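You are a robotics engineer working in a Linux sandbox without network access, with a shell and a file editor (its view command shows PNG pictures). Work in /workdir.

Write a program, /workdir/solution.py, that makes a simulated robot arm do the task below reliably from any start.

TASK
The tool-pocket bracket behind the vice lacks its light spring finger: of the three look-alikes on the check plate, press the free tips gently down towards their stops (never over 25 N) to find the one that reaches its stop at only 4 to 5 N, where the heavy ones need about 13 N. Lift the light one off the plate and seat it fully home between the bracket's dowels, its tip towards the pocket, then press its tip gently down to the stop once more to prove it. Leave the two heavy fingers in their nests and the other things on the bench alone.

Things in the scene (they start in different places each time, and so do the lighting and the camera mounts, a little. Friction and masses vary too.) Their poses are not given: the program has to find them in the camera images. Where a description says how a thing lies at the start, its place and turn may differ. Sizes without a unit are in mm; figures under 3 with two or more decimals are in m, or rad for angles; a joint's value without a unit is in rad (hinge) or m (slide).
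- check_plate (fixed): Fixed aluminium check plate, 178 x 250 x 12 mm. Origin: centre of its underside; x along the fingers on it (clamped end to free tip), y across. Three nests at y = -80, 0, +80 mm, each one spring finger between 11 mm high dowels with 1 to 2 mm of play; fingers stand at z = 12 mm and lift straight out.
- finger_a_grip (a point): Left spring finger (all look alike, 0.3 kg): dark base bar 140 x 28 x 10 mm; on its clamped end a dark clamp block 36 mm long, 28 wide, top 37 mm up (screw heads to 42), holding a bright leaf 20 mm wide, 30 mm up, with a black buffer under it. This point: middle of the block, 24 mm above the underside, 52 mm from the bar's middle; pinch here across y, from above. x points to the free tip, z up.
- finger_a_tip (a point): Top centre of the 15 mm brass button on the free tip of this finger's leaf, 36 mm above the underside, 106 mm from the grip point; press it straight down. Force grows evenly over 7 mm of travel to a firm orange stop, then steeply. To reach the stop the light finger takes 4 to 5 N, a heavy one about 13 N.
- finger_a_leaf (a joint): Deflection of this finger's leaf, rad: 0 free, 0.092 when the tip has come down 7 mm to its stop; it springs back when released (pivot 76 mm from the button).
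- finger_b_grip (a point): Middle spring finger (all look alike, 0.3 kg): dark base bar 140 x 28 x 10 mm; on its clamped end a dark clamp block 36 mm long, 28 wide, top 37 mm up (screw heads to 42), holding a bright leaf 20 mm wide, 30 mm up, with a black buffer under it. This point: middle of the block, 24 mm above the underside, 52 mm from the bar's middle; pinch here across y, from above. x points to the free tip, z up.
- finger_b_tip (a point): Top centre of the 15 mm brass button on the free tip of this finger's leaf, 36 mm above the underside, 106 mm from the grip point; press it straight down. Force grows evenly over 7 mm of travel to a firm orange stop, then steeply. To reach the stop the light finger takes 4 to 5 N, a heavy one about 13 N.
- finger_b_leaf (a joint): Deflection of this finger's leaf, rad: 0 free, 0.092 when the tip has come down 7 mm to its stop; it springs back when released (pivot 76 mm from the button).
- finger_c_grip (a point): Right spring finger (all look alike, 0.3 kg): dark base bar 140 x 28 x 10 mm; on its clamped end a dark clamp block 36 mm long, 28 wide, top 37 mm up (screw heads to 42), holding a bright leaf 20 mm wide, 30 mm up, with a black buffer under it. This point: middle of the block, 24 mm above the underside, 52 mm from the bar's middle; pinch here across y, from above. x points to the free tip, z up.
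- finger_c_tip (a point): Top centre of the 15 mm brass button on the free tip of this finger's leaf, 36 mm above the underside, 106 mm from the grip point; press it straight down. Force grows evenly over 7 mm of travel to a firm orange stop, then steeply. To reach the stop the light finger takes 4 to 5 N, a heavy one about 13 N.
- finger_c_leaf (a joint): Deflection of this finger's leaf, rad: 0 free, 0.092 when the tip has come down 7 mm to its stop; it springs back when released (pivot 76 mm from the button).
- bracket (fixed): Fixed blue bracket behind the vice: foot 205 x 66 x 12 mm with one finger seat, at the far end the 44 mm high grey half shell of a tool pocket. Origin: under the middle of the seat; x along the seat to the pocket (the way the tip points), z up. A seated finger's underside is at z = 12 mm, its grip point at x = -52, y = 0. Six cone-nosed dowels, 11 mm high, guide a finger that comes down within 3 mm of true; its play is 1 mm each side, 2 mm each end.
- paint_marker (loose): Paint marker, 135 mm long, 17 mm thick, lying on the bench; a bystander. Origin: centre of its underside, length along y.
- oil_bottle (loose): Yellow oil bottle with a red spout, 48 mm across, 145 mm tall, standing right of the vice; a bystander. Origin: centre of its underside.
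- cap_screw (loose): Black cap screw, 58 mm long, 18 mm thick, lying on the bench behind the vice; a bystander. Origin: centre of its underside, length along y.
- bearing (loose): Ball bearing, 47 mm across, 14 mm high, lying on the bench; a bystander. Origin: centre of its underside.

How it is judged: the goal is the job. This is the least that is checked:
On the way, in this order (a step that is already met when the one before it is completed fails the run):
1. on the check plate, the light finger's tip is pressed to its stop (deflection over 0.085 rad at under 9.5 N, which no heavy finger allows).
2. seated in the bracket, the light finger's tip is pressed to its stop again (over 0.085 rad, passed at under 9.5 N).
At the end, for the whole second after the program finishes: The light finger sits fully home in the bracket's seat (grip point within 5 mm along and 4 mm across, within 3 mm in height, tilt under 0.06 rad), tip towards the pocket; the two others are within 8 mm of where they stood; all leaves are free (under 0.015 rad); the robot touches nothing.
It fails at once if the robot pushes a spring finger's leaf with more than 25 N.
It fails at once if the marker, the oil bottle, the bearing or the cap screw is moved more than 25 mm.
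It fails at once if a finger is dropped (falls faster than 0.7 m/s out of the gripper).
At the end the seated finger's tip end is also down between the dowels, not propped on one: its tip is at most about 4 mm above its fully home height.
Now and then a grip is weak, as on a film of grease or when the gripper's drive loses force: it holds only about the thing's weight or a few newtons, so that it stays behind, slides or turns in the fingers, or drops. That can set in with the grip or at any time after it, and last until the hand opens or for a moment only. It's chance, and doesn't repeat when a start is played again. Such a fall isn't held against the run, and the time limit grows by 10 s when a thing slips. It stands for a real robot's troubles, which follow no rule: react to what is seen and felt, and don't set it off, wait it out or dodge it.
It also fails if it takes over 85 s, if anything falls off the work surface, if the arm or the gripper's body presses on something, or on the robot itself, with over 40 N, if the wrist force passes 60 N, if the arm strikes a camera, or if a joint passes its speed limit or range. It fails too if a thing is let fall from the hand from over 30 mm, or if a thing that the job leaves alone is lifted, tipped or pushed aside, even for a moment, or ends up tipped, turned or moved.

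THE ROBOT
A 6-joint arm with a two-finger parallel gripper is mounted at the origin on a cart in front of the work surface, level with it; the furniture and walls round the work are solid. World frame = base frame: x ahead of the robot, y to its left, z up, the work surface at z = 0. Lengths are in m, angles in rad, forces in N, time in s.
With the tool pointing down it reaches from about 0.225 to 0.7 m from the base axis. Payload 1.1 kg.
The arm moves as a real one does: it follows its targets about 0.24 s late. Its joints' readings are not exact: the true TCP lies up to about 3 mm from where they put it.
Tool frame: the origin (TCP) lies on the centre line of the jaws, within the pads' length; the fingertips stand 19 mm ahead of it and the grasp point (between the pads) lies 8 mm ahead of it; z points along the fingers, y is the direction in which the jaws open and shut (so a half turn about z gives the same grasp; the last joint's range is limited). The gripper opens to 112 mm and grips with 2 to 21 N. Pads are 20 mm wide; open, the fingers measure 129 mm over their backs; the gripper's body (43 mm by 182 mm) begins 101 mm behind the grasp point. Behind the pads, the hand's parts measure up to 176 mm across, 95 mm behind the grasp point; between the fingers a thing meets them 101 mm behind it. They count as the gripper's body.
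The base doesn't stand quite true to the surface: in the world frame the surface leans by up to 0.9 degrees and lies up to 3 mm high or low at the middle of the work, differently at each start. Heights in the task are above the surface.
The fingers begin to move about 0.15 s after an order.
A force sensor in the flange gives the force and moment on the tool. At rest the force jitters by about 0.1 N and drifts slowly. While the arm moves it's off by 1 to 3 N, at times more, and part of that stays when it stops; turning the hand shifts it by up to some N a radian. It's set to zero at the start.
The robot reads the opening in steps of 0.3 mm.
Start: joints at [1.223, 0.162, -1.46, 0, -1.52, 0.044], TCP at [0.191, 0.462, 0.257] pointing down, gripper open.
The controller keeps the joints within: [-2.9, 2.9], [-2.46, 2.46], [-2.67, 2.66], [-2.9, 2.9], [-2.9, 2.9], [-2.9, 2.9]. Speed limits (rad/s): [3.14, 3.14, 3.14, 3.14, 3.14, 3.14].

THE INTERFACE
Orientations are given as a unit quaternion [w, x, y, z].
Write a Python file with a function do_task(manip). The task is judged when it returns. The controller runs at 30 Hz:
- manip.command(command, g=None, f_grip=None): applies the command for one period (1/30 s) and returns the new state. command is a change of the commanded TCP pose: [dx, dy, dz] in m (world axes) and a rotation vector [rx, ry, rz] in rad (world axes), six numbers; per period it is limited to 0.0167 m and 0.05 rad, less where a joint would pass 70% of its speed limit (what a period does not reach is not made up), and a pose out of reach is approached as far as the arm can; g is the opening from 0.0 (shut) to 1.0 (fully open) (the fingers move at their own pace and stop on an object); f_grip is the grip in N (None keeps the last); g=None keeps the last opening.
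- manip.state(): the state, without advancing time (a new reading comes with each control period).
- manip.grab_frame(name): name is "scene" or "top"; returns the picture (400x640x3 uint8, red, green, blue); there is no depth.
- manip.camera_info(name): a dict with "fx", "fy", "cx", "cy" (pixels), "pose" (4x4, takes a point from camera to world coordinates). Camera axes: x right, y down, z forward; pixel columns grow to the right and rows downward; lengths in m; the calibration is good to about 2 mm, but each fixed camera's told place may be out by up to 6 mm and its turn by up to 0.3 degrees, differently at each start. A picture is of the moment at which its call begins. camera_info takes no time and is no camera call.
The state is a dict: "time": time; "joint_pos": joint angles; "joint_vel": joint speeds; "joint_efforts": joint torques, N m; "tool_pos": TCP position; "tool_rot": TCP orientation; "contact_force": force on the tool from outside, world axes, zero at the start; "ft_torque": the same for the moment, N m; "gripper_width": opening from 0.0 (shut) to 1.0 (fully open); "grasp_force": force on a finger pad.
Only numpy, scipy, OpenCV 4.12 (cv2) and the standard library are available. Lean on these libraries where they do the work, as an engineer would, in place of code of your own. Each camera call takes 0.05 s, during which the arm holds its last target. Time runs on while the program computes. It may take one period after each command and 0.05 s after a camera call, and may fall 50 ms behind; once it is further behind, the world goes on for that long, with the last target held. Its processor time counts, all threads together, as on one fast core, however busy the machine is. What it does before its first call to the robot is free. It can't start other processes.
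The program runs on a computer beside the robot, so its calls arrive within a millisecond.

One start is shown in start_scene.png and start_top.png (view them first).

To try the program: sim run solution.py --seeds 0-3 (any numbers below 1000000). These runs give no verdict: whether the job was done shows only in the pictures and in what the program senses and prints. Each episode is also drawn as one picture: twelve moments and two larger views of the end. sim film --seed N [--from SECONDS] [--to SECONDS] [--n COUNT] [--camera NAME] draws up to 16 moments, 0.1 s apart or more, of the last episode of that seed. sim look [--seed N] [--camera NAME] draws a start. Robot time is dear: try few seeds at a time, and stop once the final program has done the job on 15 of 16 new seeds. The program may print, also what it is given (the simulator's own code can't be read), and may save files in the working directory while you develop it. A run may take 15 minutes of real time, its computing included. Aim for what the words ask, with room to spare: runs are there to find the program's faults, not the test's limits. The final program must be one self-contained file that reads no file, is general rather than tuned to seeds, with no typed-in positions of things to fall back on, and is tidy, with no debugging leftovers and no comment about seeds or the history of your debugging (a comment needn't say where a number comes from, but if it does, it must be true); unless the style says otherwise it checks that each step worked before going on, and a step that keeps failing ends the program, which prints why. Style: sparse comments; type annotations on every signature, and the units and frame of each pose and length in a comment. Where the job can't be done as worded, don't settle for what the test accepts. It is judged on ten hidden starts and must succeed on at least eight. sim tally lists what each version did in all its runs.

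View /workdir/start_scene.png

View /workdir/start_top.png

```bash
cd /workdir; ls -la; sim --help; sim run --help; sim look --help; sim film --help; nproc; python3 -c "import cv2,scipy,numpy;print(cv2.__version__,scipy.__version__,numpy.__version__)"
```

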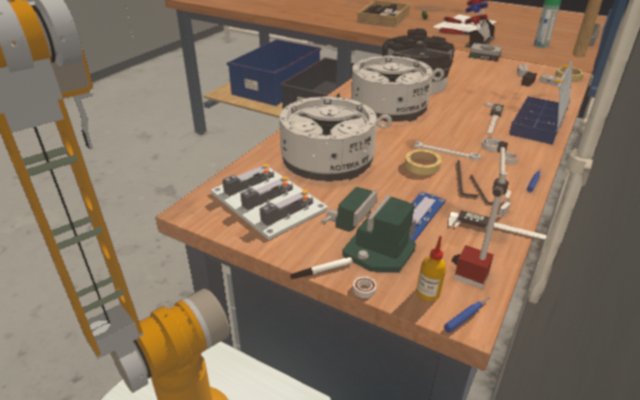

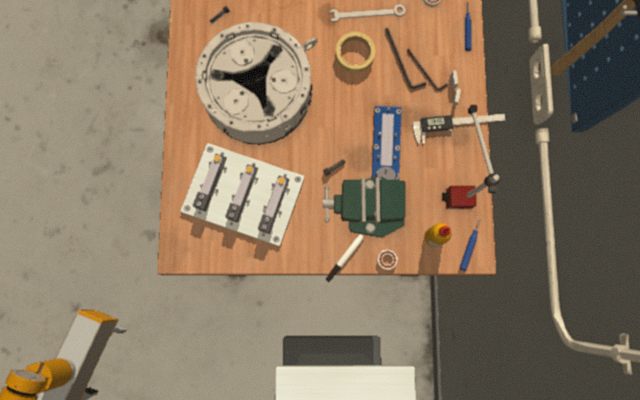

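```text
total 748
drwxr-xr-x  3 agent agent   4096 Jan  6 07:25 .
drwxr-xr-x 23 root  root    4096 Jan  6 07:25 ..
drwxr-xr-x  2 agent agent   4096 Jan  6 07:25 pics
-rw-r--r--  1 agent agent 323060 Jan  1  1970 start_scene.png
-rw-r--r--  1 agent agent 430064 Jan  1  1970 start_top.png
usage: sim [-h] {run,look,film,tally} ...

positional arguments:
  {run,look,film,tally}

options:
  -h, --help            show this help message and exit
usage: sim run [-h] [--seeds SEEDS] [--film] program

positional arguments:
  program

options:
  -h, --help     show this help message and exit
  --seeds SEEDS
  --film
usage: sim look [-h] [--seed SEED] [--camera CAMERA]

options:
  -h, --help       show this help message and exit
  --seed SEED
  --camera CAMERA
usage: sim film [-h] [--seed SEED] [--from START] [--to STOP] [--n N]
                [--camera CAMERA]

options:
  -h, --help       show this help message and exit
  --seed SEED
  --from START
  --to STOP
  --n N
  --camera CAMERA
4
4.12.0 1.16.1 2.3.5
```

```bash
cd /workdir; mkdir -p data; cat > cap.py <<'E'
import numpy as np, pickle, time, os
def do_task(m):
    d={}
    for n in ("scene","top"):
        d[n]=[m.grab_frame(n) for _ in range(4)]
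        d[n+"_info"]=m.camera_info(n)
    d["state"]=m.state()
    k=len(os.listdir("data"))
    pickle.dump(d,open(f"data/s{time.time_ns()}.pkl","wb"))
    np.set_printoptions(precision=4,suppress=True)
    print(d["scene_info"],d["top_info"],d["state"])
E
sim run cap.py --seeds 0-1; ls data pics; sim look --seed 2 --camera top; sim tally
```

```text
seed 0: ran (1.7 s)
  peaks (forces smoothed over 0.04 s; joint_speed as a share of its limit): {'wrist_N': 0.02, 'joint_speed': 0.0}
  printed:
    {'fx': 501.80669113924245, 'fy': 501.80669113924245, 'cx': 321.6977253691247, 'cy': 202.36457101335145, 'pose': array([[ 0.4491, -0.5321,  0.7178, -0.2837],
           [-0.8928, -0.2358,  0.3839, -0.3811],
           [-0.035 , -0.8132, -0.5809,  0.7146],
           [ 0.    ,  0.    ,  0.    ,  1.    ]])} {'fx': 578.0795151952923, 'fy': 578.0795151952923, 'cx': 321.1294435958903, 'cy': 194.97393660197753, 'pose': array([[ 0.0026, -0.9816,  0.1911,  0.2999],
           [-1.    , -0.0014,  0.0063,  0.074 ],
           [-0.0059, -0.1911, -0.9816,  1.3537],
           [ 0.    ,  0.    ,  0.    ,  1.    ]])} {'time': 0.4, 'joint_pos': array([ 1.2253,  0.1615, -1.4599,  0.0029, -1.5203,  0.0439]), 'joint_vel': array([ 0.0003, -0.0009,  0.0012,  0.0005, -0.0011,  0.0002]), 'joint_efforts': array([ -0.0185, -12.0421,   9.013 ,  -0.4586,  -0.1515,  -0.0061]), 'tool_pos': array([0.189 , 0.4629, 0.2574]), 'tool_rot': array([-0.0011,  0.8306,  0.5569, -0.0009]), 'contact_force': array([ 0.0402, -0.0019,  0.1114]), 'ft_torque': array([0.0003, 0.0007, 0.0029]), 'grasp_force': 0.0, 'gripper_width': 0.9992652329749103}
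seed 1: ran (1.7 s)
  peaks (forces smoothed over 0.04 s; joint_speed as a share of its limit): {'wrist_N': 0.12, 'joint_speed': 0.0}
  printed:
    {'fx': 501.80669113924245, 'fy': 501.80669113924245, 'cx': 321.6977253691247, 'cy': 202.36457101335145, 'pose': array([[ 0.4634, -0.5238,  0.7148, -0.2587],
           [-0.8861, -0.2655,  0.3799, -0.3562],
           [-0.0092, -0.8094, -0.5871,  0.7283],
           [ 0.    ,  0.    ,  0.    ,  1.    ]])} {'fx': 578.0795151952923, 'fy': 578.0795151952923, 'cx': 321.1294435958903, 'cy': 194.97393660197753, 'pose': array([[-0.019 , -0.9877,  0.155 ,  0.3161],
           [-0.9998,  0.0181, -0.0075,  0.0757],
           [ 0.0046, -0.1551, -0.9879,  1.3492],
           [ 0.    ,  0.    ,  0.    ,  1.    ]])} {'time': 0.4, 'joint_pos': array([ 1.2254,  0.1647, -1.4599,  0.0029, -1.5178,  0.0425]), 'joint_vel': array([ 0.0023, -0.0001,  0.0001,  0.0013, -0.0013, -0.0009]), 'joint_efforts': array([-0.1379, -9.8417,  9.0487, -0.4406, -0.0001,  0.0039]), 'tool_pos': array([0.1892, 0.4638, 0.2557]), 'tool_rot': array([-0.0009,  0.8302,  0.5575, -0.0012]), 'contact_force': array([ 0.2106,  0.1375, -0.0539]), 'ft_torque': array([ 0.0014,  0.0041, -0.0153]), 'grasp_force': 0.0, 'gripper_width': 0.9992652329749103}
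2 run
data:
s1799220360113869055.pkl
s1799220360133770723.pkl

pics:
picture: /workdir/pics/look_1.png
version 1, cap.py: 2 runs, on seeds 0-1; peak wrist force 0 N, highest fall 0 mm, largest shift of a thing to be left alone 0 mm
The program as it stands hasn't run.
```

```bash
cd /workdir; sim run cap.py --seeds 2-11 | grep -c ran; cat > v.py <<'E'
import pickle,glob,cv2,numpy as np
fs=sorted(glob.glob('data/s*.pkl'))
D=[pickle.load(open(f,'rb')) for f in fs]
ims=[np.mean(d['top'],0).astype(np.uint8)[60:300,150:510] for d in D]
g=np.vstack([np.hstack(ims[i:i+4]) for i in range(0,12,4)])
cv2.imwrite('pics/g.png',cv2.resize(g,None,fx=1.3,fy=1.3,interpolation=cv2.INTER_CUBIC)[...,::-1])
d=D[0]
print(np.std(np.array(d['top'],float),0).mean())
cv2.imwrite('pics/z.png',cv2.resize(np.mean(d['top'],0).astype(np.uint8)[80:280,160:460],None,fx=5,fy=5,interpolation=cv2.INTER_CUBIC)[...,::-1])
cv2.imwrite('pics/z2.png',cv2.resize(np.mean(d['scene'],0).astype(np.uint8)[120:300,190:490],None,fx=5,fy=5,interpolation=cv2.INTER_CUBIC)[...,::-1])
E
python3 v.py
```

View /workdir/pics/g.png

View /workdir/pics/z.png

View /workdir/pics/z2.png

```text
10
2.057515189899356
```

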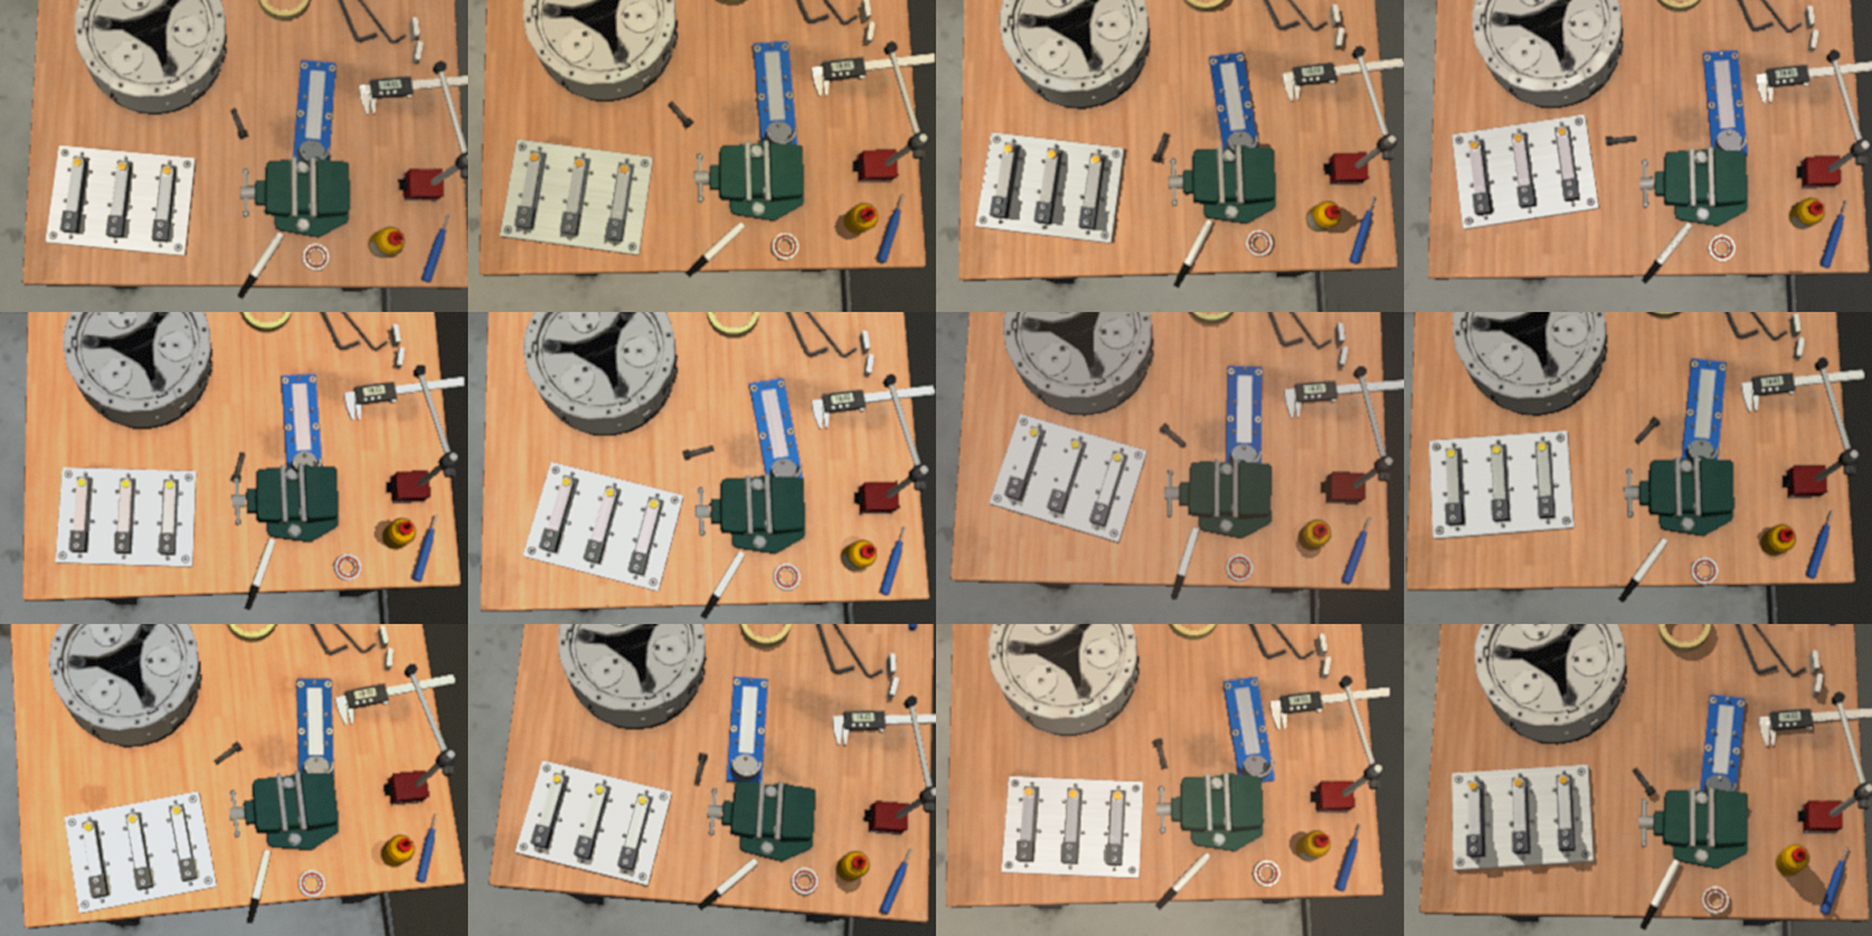

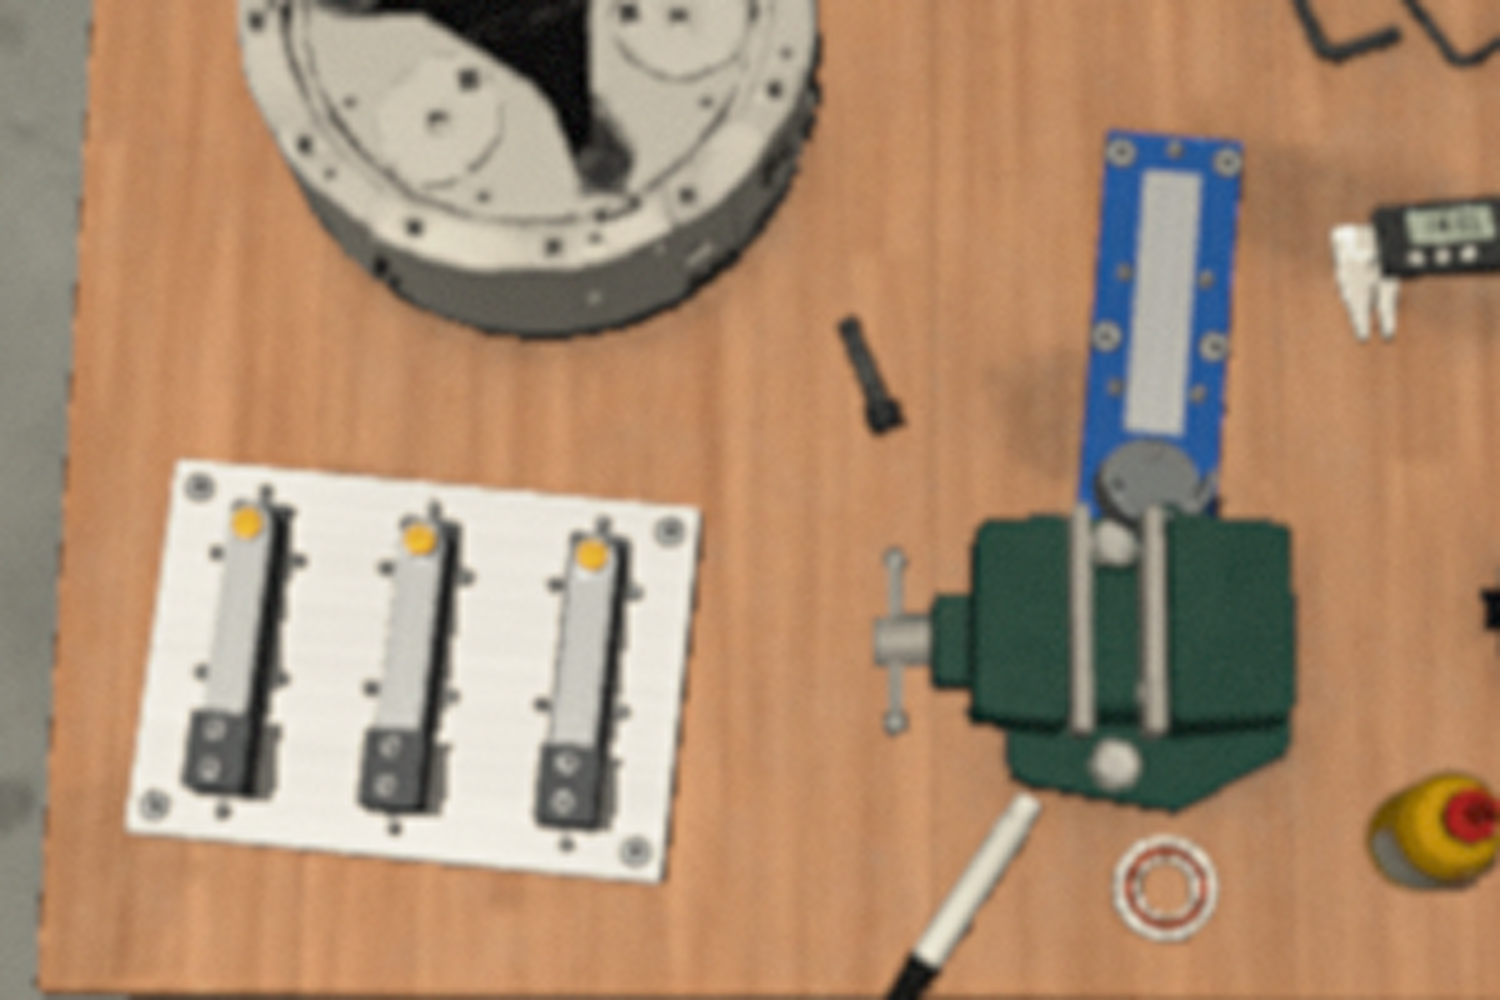

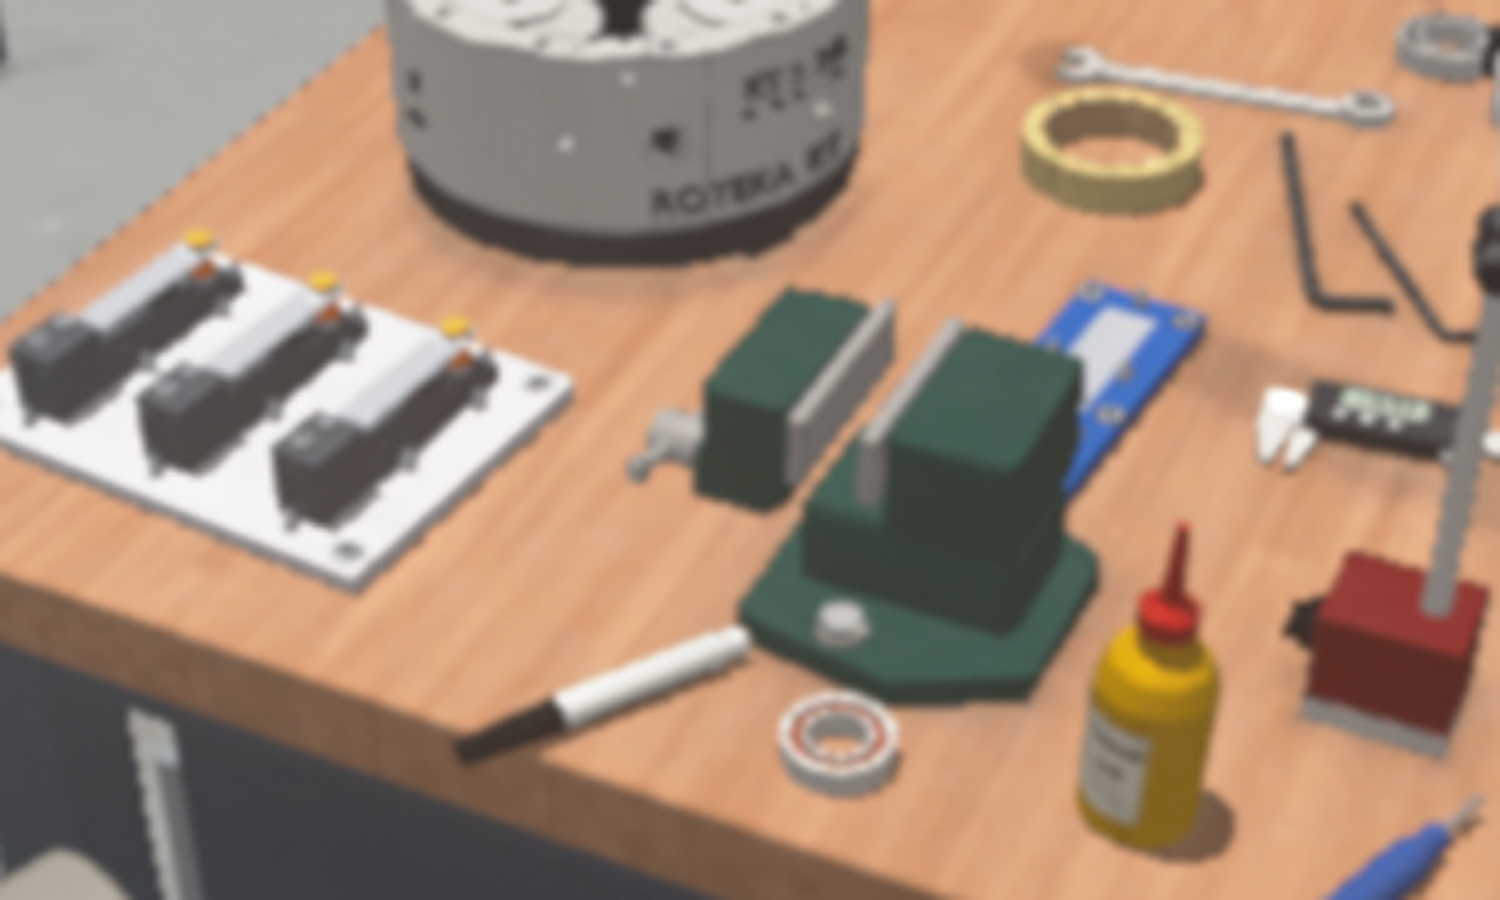

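```bash
cd /workdir; cat > geo.py <<'E'
import pickle,glob,cv2,numpy as np
from scipy.optimize import least_squares
fs=sorted(glob.glob('data/s*.pkl'))
D=[pickle.load(open(f,'rb')) for f in fs]
def proj(info,P):
    T=np.array(info['pose']);c=(P-T[:3,3])@T[:3,:3]
    return np.stack([info['fx']*c[...,0]/c[...,2]+info['cx'],info['fy']*c[...,1]/c[...,2]+info['cy']],-1)
def back(info,uv,z):
    T=np.array(info['pose']);d=T[:3,:3]@np.array([(uv[0]-info['cx'])/info['fx'],(uv[1]-info['cy'])/info['fy'],1])
    return T[:3,3]+d*(z-T[2,3])/d[2]
def rect(img,info,pose,z,xr,yr,res):
    x,y=np.meshgrid(np.arange(*xr,res),np.arange(*yr,res))
    c,s=np.cos(pose[2]),np.sin(pose[2])
    P=np.stack([pose[0]+c*x-s*y,pose[1]+s*x+c*y,0*x+z],-1)
    uv=proj(info,P).astype(np.float32)
    return cv2.remap(img,uv[...,0],uv[...,1],cv2.INTER_CUBIC)
if __name__=='__main__':
  A=[];B=[]
  for d in D:
    im=np.mean(d['top'],0).astype(np.float32);I=d['top_info']
    r=rect(im,I,(0,0,0),.012,(.25,.85),(-.3,.45),.001)
    blue=((r[...,2]-r[...,0])>25).astype(np.uint8)
    cs,_=cv2.findContours(blue,cv2.RETR_EXTERNAL,cv2.CHAIN_APPROX_NONE)
    c=max(cs,key=cv2.contourArea);(cx,cy),(w,h),a=cv2.minAreaRect(c)
    if w<h:w,h,a=h,w,a-90
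    a=np.radians(a);e=np.array([.25+cx/1e3+w/2e3*np.cos(a),-.3+cy/1e3+w/2e3*np.sin(a),a+np.pi])
    B.append(rect(im,I,e,.012,(-.02,.23),(-.05,.05),.00025))
    g=((r.max(2)-r.min(2))/r.max(2)<.22).astype(np.uint8)
    g=cv2.morphologyEx(g,cv2.MORPH_OPEN,np.ones((5,5)))
    cs,_=cv2.findContours(g,cv2.RETR_EXTERNAL,cv2.CHAIN_APPROX_NONE)
    R=min([cv2.minAreaRect(c) for c in cs],key=lambda R:abs(min(R[1])-178)+abs(max(R[1])-250))
    (px,py),(pw,ph),pa=R
    if pw>ph:pw,ph,pa=ph,pw,pa-90
    p=(.25+px/1e3,-.3+py/1e3,np.radians(pa))
    A.append(rect(im,I,p,.012,(-.125,.125),(-.135,.135),.00025))
    print(np.round(e,3),round(w),round(h),'|',np.round(p,3),round(pw,1),round(ph,1))
  cv2.imwrite('pics/g.png',np.vstack([np.mean(B,0),np.mean(A,0)])[...,::-1])
E
python3 geo.py
```

View /workdir/pics/g.png

```text
[ 0.78  -0.096  3.045] 194 66 | [ 0.517  0.267 -0.094] 179.1 252.4
[ 0.774 -0.086  3.189] 187 65 | [ 0.492  0.27  -0.154] 177.1 248.2
[ 0.775 -0.063  3.248] 182 66 | [ 0.53   0.271 -0.156] 179.0 252.8
[ 0.778 -0.109  3.196] 186 66 | [0.553 0.258 0.144] 179.5 250.5
[ 0.765 -0.084  3.149] 181 65 | [ 0.506  0.246 -0.07 ] 178.2 250.2
[ 0.763 -0.086  3.271] 176 65 | [ 0.501  0.219 -0.284] 178.0 250.0
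[ 0.775 -0.096  3.133] 186 64 | [ 0.554  0.229 -0.268] 179.7 251.2
[ 0.778 -0.109  3.017] 194 65 | [0.548 0.274 0.065] 180.1 251.7
[ 0.769 -0.136  3.038] 182 65 | [0.475 0.219 0.09 ] 178.8 251.2
[ 0.799 -0.007  3.148] 206 65 | [ 0.498  0.26  -0.163] 178.9 250.5
[ 0.775 -0.112  3.252] 187 65 | [ 0.5    0.209 -0.071] 178.2 250.7
[ 0.761 -0.112  3.035] 187 66 | [0.525 0.261 0.082] 178.4 249.8
[ WARN:0@3.964] global loadsave.cpp:1063 imwrite_ Unsupported depth image for selected encoder is fallbacked to CV_8U.
```

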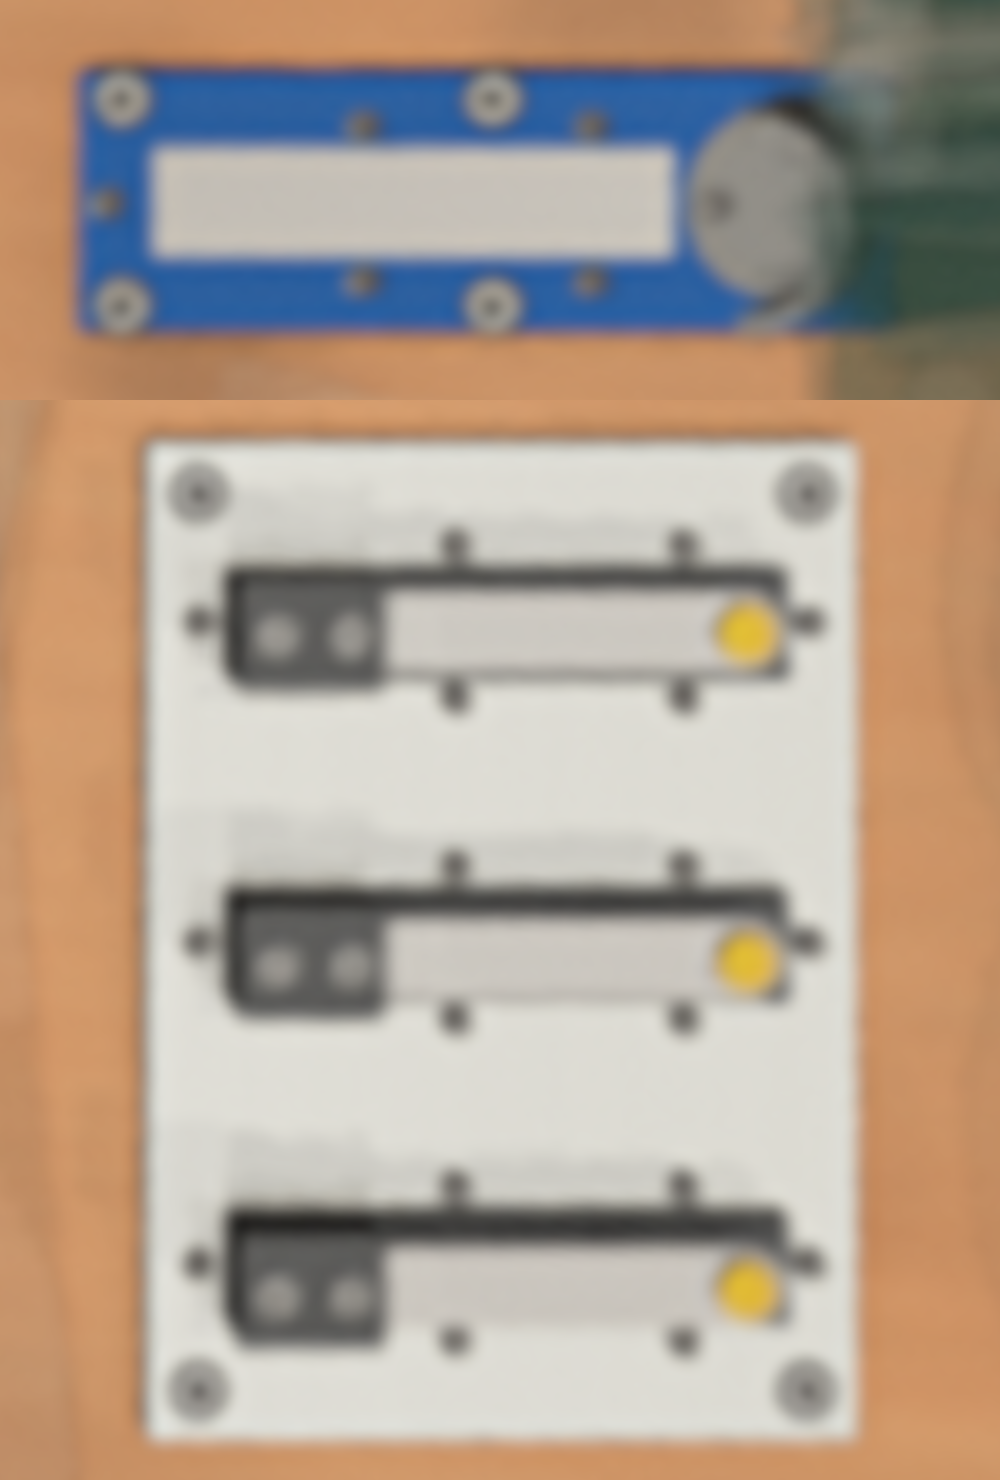

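```bash
cd /workdir; cat > ex1.py <<'E'
import numpy as np, pickle, time
from scipy.spatial.transform import Rotation as R
def do_task(m):
    s=m.state();p=np.array(s['tool_pos']);r=R.from_quat(s['tool_rot'],scalar_first=True)
    L=[];F=[]
    def step(p2,r2,**k):
        nonlocal p,r
        s=m.command(np.r_[p2-p,(r2*r.inv()).as_rotvec()],**k);p,r=p2,r2
        L.append(dict(s,cp=p.copy(),cr=r.as_quat(scalar_first=True)));return s
    def go(p2,r2,T,**k):
        p0,r0=p,r;rv=(r2*r0.inv()).as_rotvec();n=int(T*30)
        for i in range(1,n+1):
            u=i/n;u=u*u*(3-2*u);step(p0+u*(np.array(p2)-p0),R.from_rotvec(u*rv)*r0,**k)
        for i in range(25):s=step(p,r)
        F.append((m.grab_frame('top'),m.grab_frame('scene')))
        print(round(s['time'],1),np.round(p,4),np.round(s['tool_pos'],4),np.round(s['joint_pos'],2),np.round(s['contact_force'],2),np.round(s['ft_torque'],3),s['gripper_width'])
    def ori(yaw,t=0):return R.from_euler('z',yaw)*R.from_euler('y',t)*R.from_euler('x',np.pi)
    go([.45,.25,.15],ori(0),2.5)
    go([.35,.15,.12],ori(1.57),2.5,g=0)
    go([.45,.25,.15],ori(0,.35),2.5,g=.5)
    go([.55,.05,.22],ori(1.57,.35),2.5)
    go([.66,-.08,.2],ori(3.14,.35),2.5)
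    go([.72,-.08,.08],ori(3.14,.35),2.5)
    go([.77,-.08,.07],ori(3.14,.35),2)
    go([.70,-.08,.07],ori(3.14,.0),2)
    go([.76,-.08,.07],ori(3.14,.0),4)
    pickle.dump((L,F,m.camera_info('top'),m.camera_info('scene')),open('data/ex1.pk','wb'))
E
sim run ex1.py --seeds 0; python3 -c "
import pickle,cv2,numpy as np
L,F,*_=pickle.load(open('data/ex1.pk','rb'))
cv2.imwrite('pics/g.png',np.vstack([np.hstack([F[i][k] for i in ii]) for ii in ((0,1,2),(4,5,8)) for k in (0,1)])[...,::-1])"
```

View /workdir/pics/g.png

```text
seed 0: ran (32.7 s)
  peaks (forces smoothed over 0.04 s; joint_speed as a share of its limit): {'wrist_N': 10.29, 'joint_speed': 0.41}
  printed:
    3.3 [0.45 0.25 0.15] [0.4513 0.2504 0.1502] [ 0.55  0.25 -1.6  -0.   -1.29  0.55] [ 5.23 -5.16 -0.05] [-0.179 -0.177 -0.039] 0.9992652329749103
    6.8 [0.35 0.15 0.12] [0.3519 0.1492 0.1201] [ 0.46 -0.07 -2.02 -0.   -1.19 -1.11] [-2.32  0.35  0.05] [0.029 0.079 0.015] 0.004910394265232975
    10.2 [0.45 0.25 0.15] [0.452  0.2492 0.1501] [ 0.46  0.49 -1.31  0.15 -1.65  0.45] [ 4.38 -5.93 -2.35] [-0.213 -0.371  0.023] 0.5008602150537634
    13.6 [0.55 0.05 0.22] [0.5519 0.0493 0.2201] [ 0.3   0.36 -1.37 -0.33 -1.52 -1.23] [-3.03 -0.23 -2.44] [ 0.198  0.08  -0.025] 0.5008602150537634
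    17.1 [ 0.66 -0.08  0.2 ] [ 0.6571 -0.0151  0.1904] [ 0.07  0.32 -1.48 -0.16 -0.98 -2.9 ] [-7.44 -7.71 -2.38] [-0.149  0.46  -0.161] 0.5008602150537634
    20.5 [ 0.72 -0.08  0.08] [ 0.7171 -0.0149  0.0704] [ 0.06  0.57 -1.42 -0.18 -0.79 -2.87] [-7.46 -7.41 -1.96] [-0.151  0.458 -0.165] 0.5008602150537634
    23.4 [ 0.77 -0.08  0.07] [ 0.7671 -0.0149  0.0603] [ 0.06  0.71 -1.24 -0.17 -0.84 -2.88] [-7.83 -7.42 -2.27] [-0.156  0.467 -0.164] 0.5008602150537634
    26.4 [ 0.7  -0.08  0.07] [ 0.6937 -0.0011  0.0576] [ 0.09  0.76 -1.1  -0.14 -1.26 -2.9 ] [-7.75 -7.56  0.16] [-0.162  0.257 -0.088] 0.5008602150537634
    31.3 [ 0.76 -0.08  0.07] [0.7528 0.0081 0.0586] [ 0.09  0.95 -0.8  -0.14 -1.38 -2.9 ] [-8.96 -6.75  5.28] [ 0.224  0.344 -0.064] 0.5008602150537634
seed 0 drawn, picture: /workdir/pics/film_13_0.png
1 run
```

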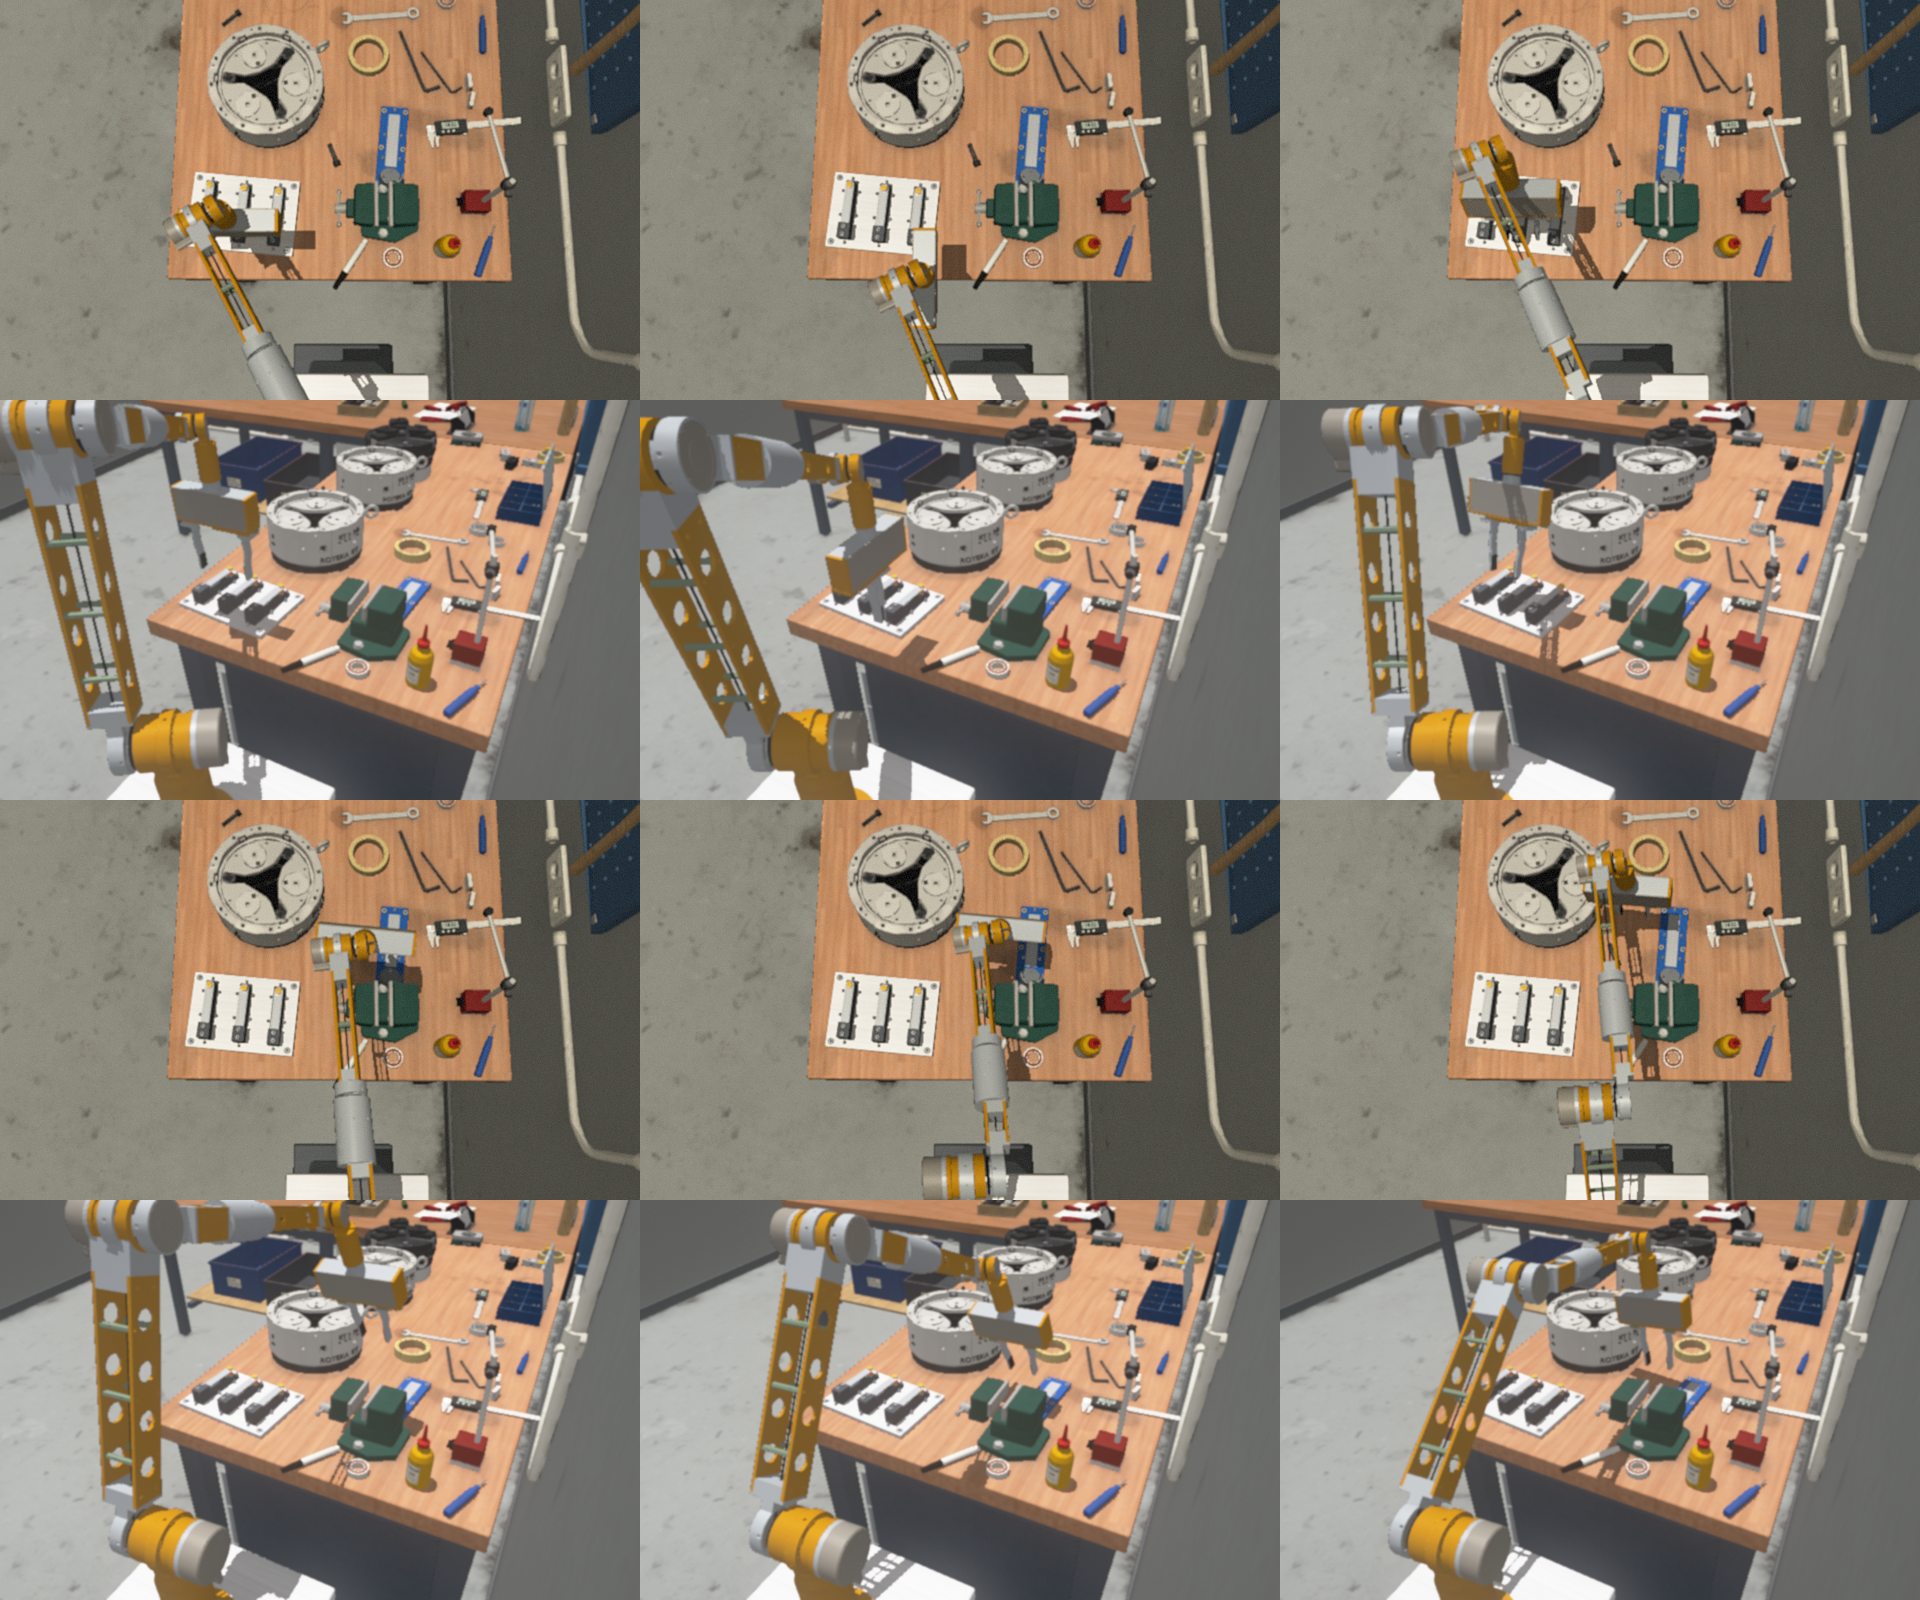

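```bash
cd /workdir; cat > kin.py <<'E'
import pickle,numpy as np
from scipy.spatial.transform import Rotation as R
from scipy.optimize import least_squares
np.set_printoptions(precision=4,suppress=True,linewidth=150)
L,*_=pickle.load(open('data/ex1.pk','rb'))
G=lambda k:np.array([s[k] for s in L])
q=G('joint_pos');P=G('tool_pos');Q=R.from_quat(G('tool_rot'),scalar_first=True)
import itertools
best=[]
for sg in itertools.product((1,-1),repeat=2):
  for off in (0,np.pi):
    rs=[R.from_euler('z',q[:,0])]
    for ax,a in zip('yyzyz',(q[:,1],-q[:,2],sg[0]*q[:,3],-q[:,4],sg[1]*q[:,5]+off)): rs.append(rs[-1]*R.from_euler(ax,a))
    best.append(((rs[-1].inv()*Q).magnitude().mean(),sg,off,rs))
best.sort(key=lambda b:b[0]);print([b[:3] for b in best[:2]]);rs=best[0][3]
M=[r.as_matrix() for r in rs]
cols=[np.tile([0,0,1.],(len(q),1)),M[0][:,:,0],M[0][:,:,1],M[1][:,:,2],M[1][:,:,0],M[2][:,:,2],M[2][:,:,0],M[3][:,:,1],M[4][:,:,2],M[4][:,:,0]]
A=np.stack(cols,-1).reshape(-1,len(cols));x=np.linalg.lstsq(A,P.ravel(),rcond=None)[0];print(x,np.abs(A@x-P.ravel()).max())
try:
  import matplotlib;matplotlib.use('Agg');import matplotlib.pyplot as plt
  f,a=plt.subplots(4,figsize=(18,12));t=G('time')
  a[0].plot(t,G('contact_force'));a[1].plot(t,G('ft_torque'));a[2].plot(t[8:],(P[8:]-G('cp')[:-8])*1e3);a[2].set_ylim(-8,8);a[3].plot(t,G('gripper_width'));plt.savefig('pics/g.png')
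except Exception as e:print(e)
E
python3 kin.py
```

View /workdir/pics/g.png

```text
[(np.float64(2.1097181600822586e-16), (1, 1), 3.141592653589793), (np.float64(0.25455295167479264), (-1, 1), 3.141592653589793)]
[ 0.1973 -0.      0.0145  0.3835  0.      0.4384 -0.     -0.0365  0.2962  0.    ] 1.9984014443252818e-15
No module named 'matplotlib'
```

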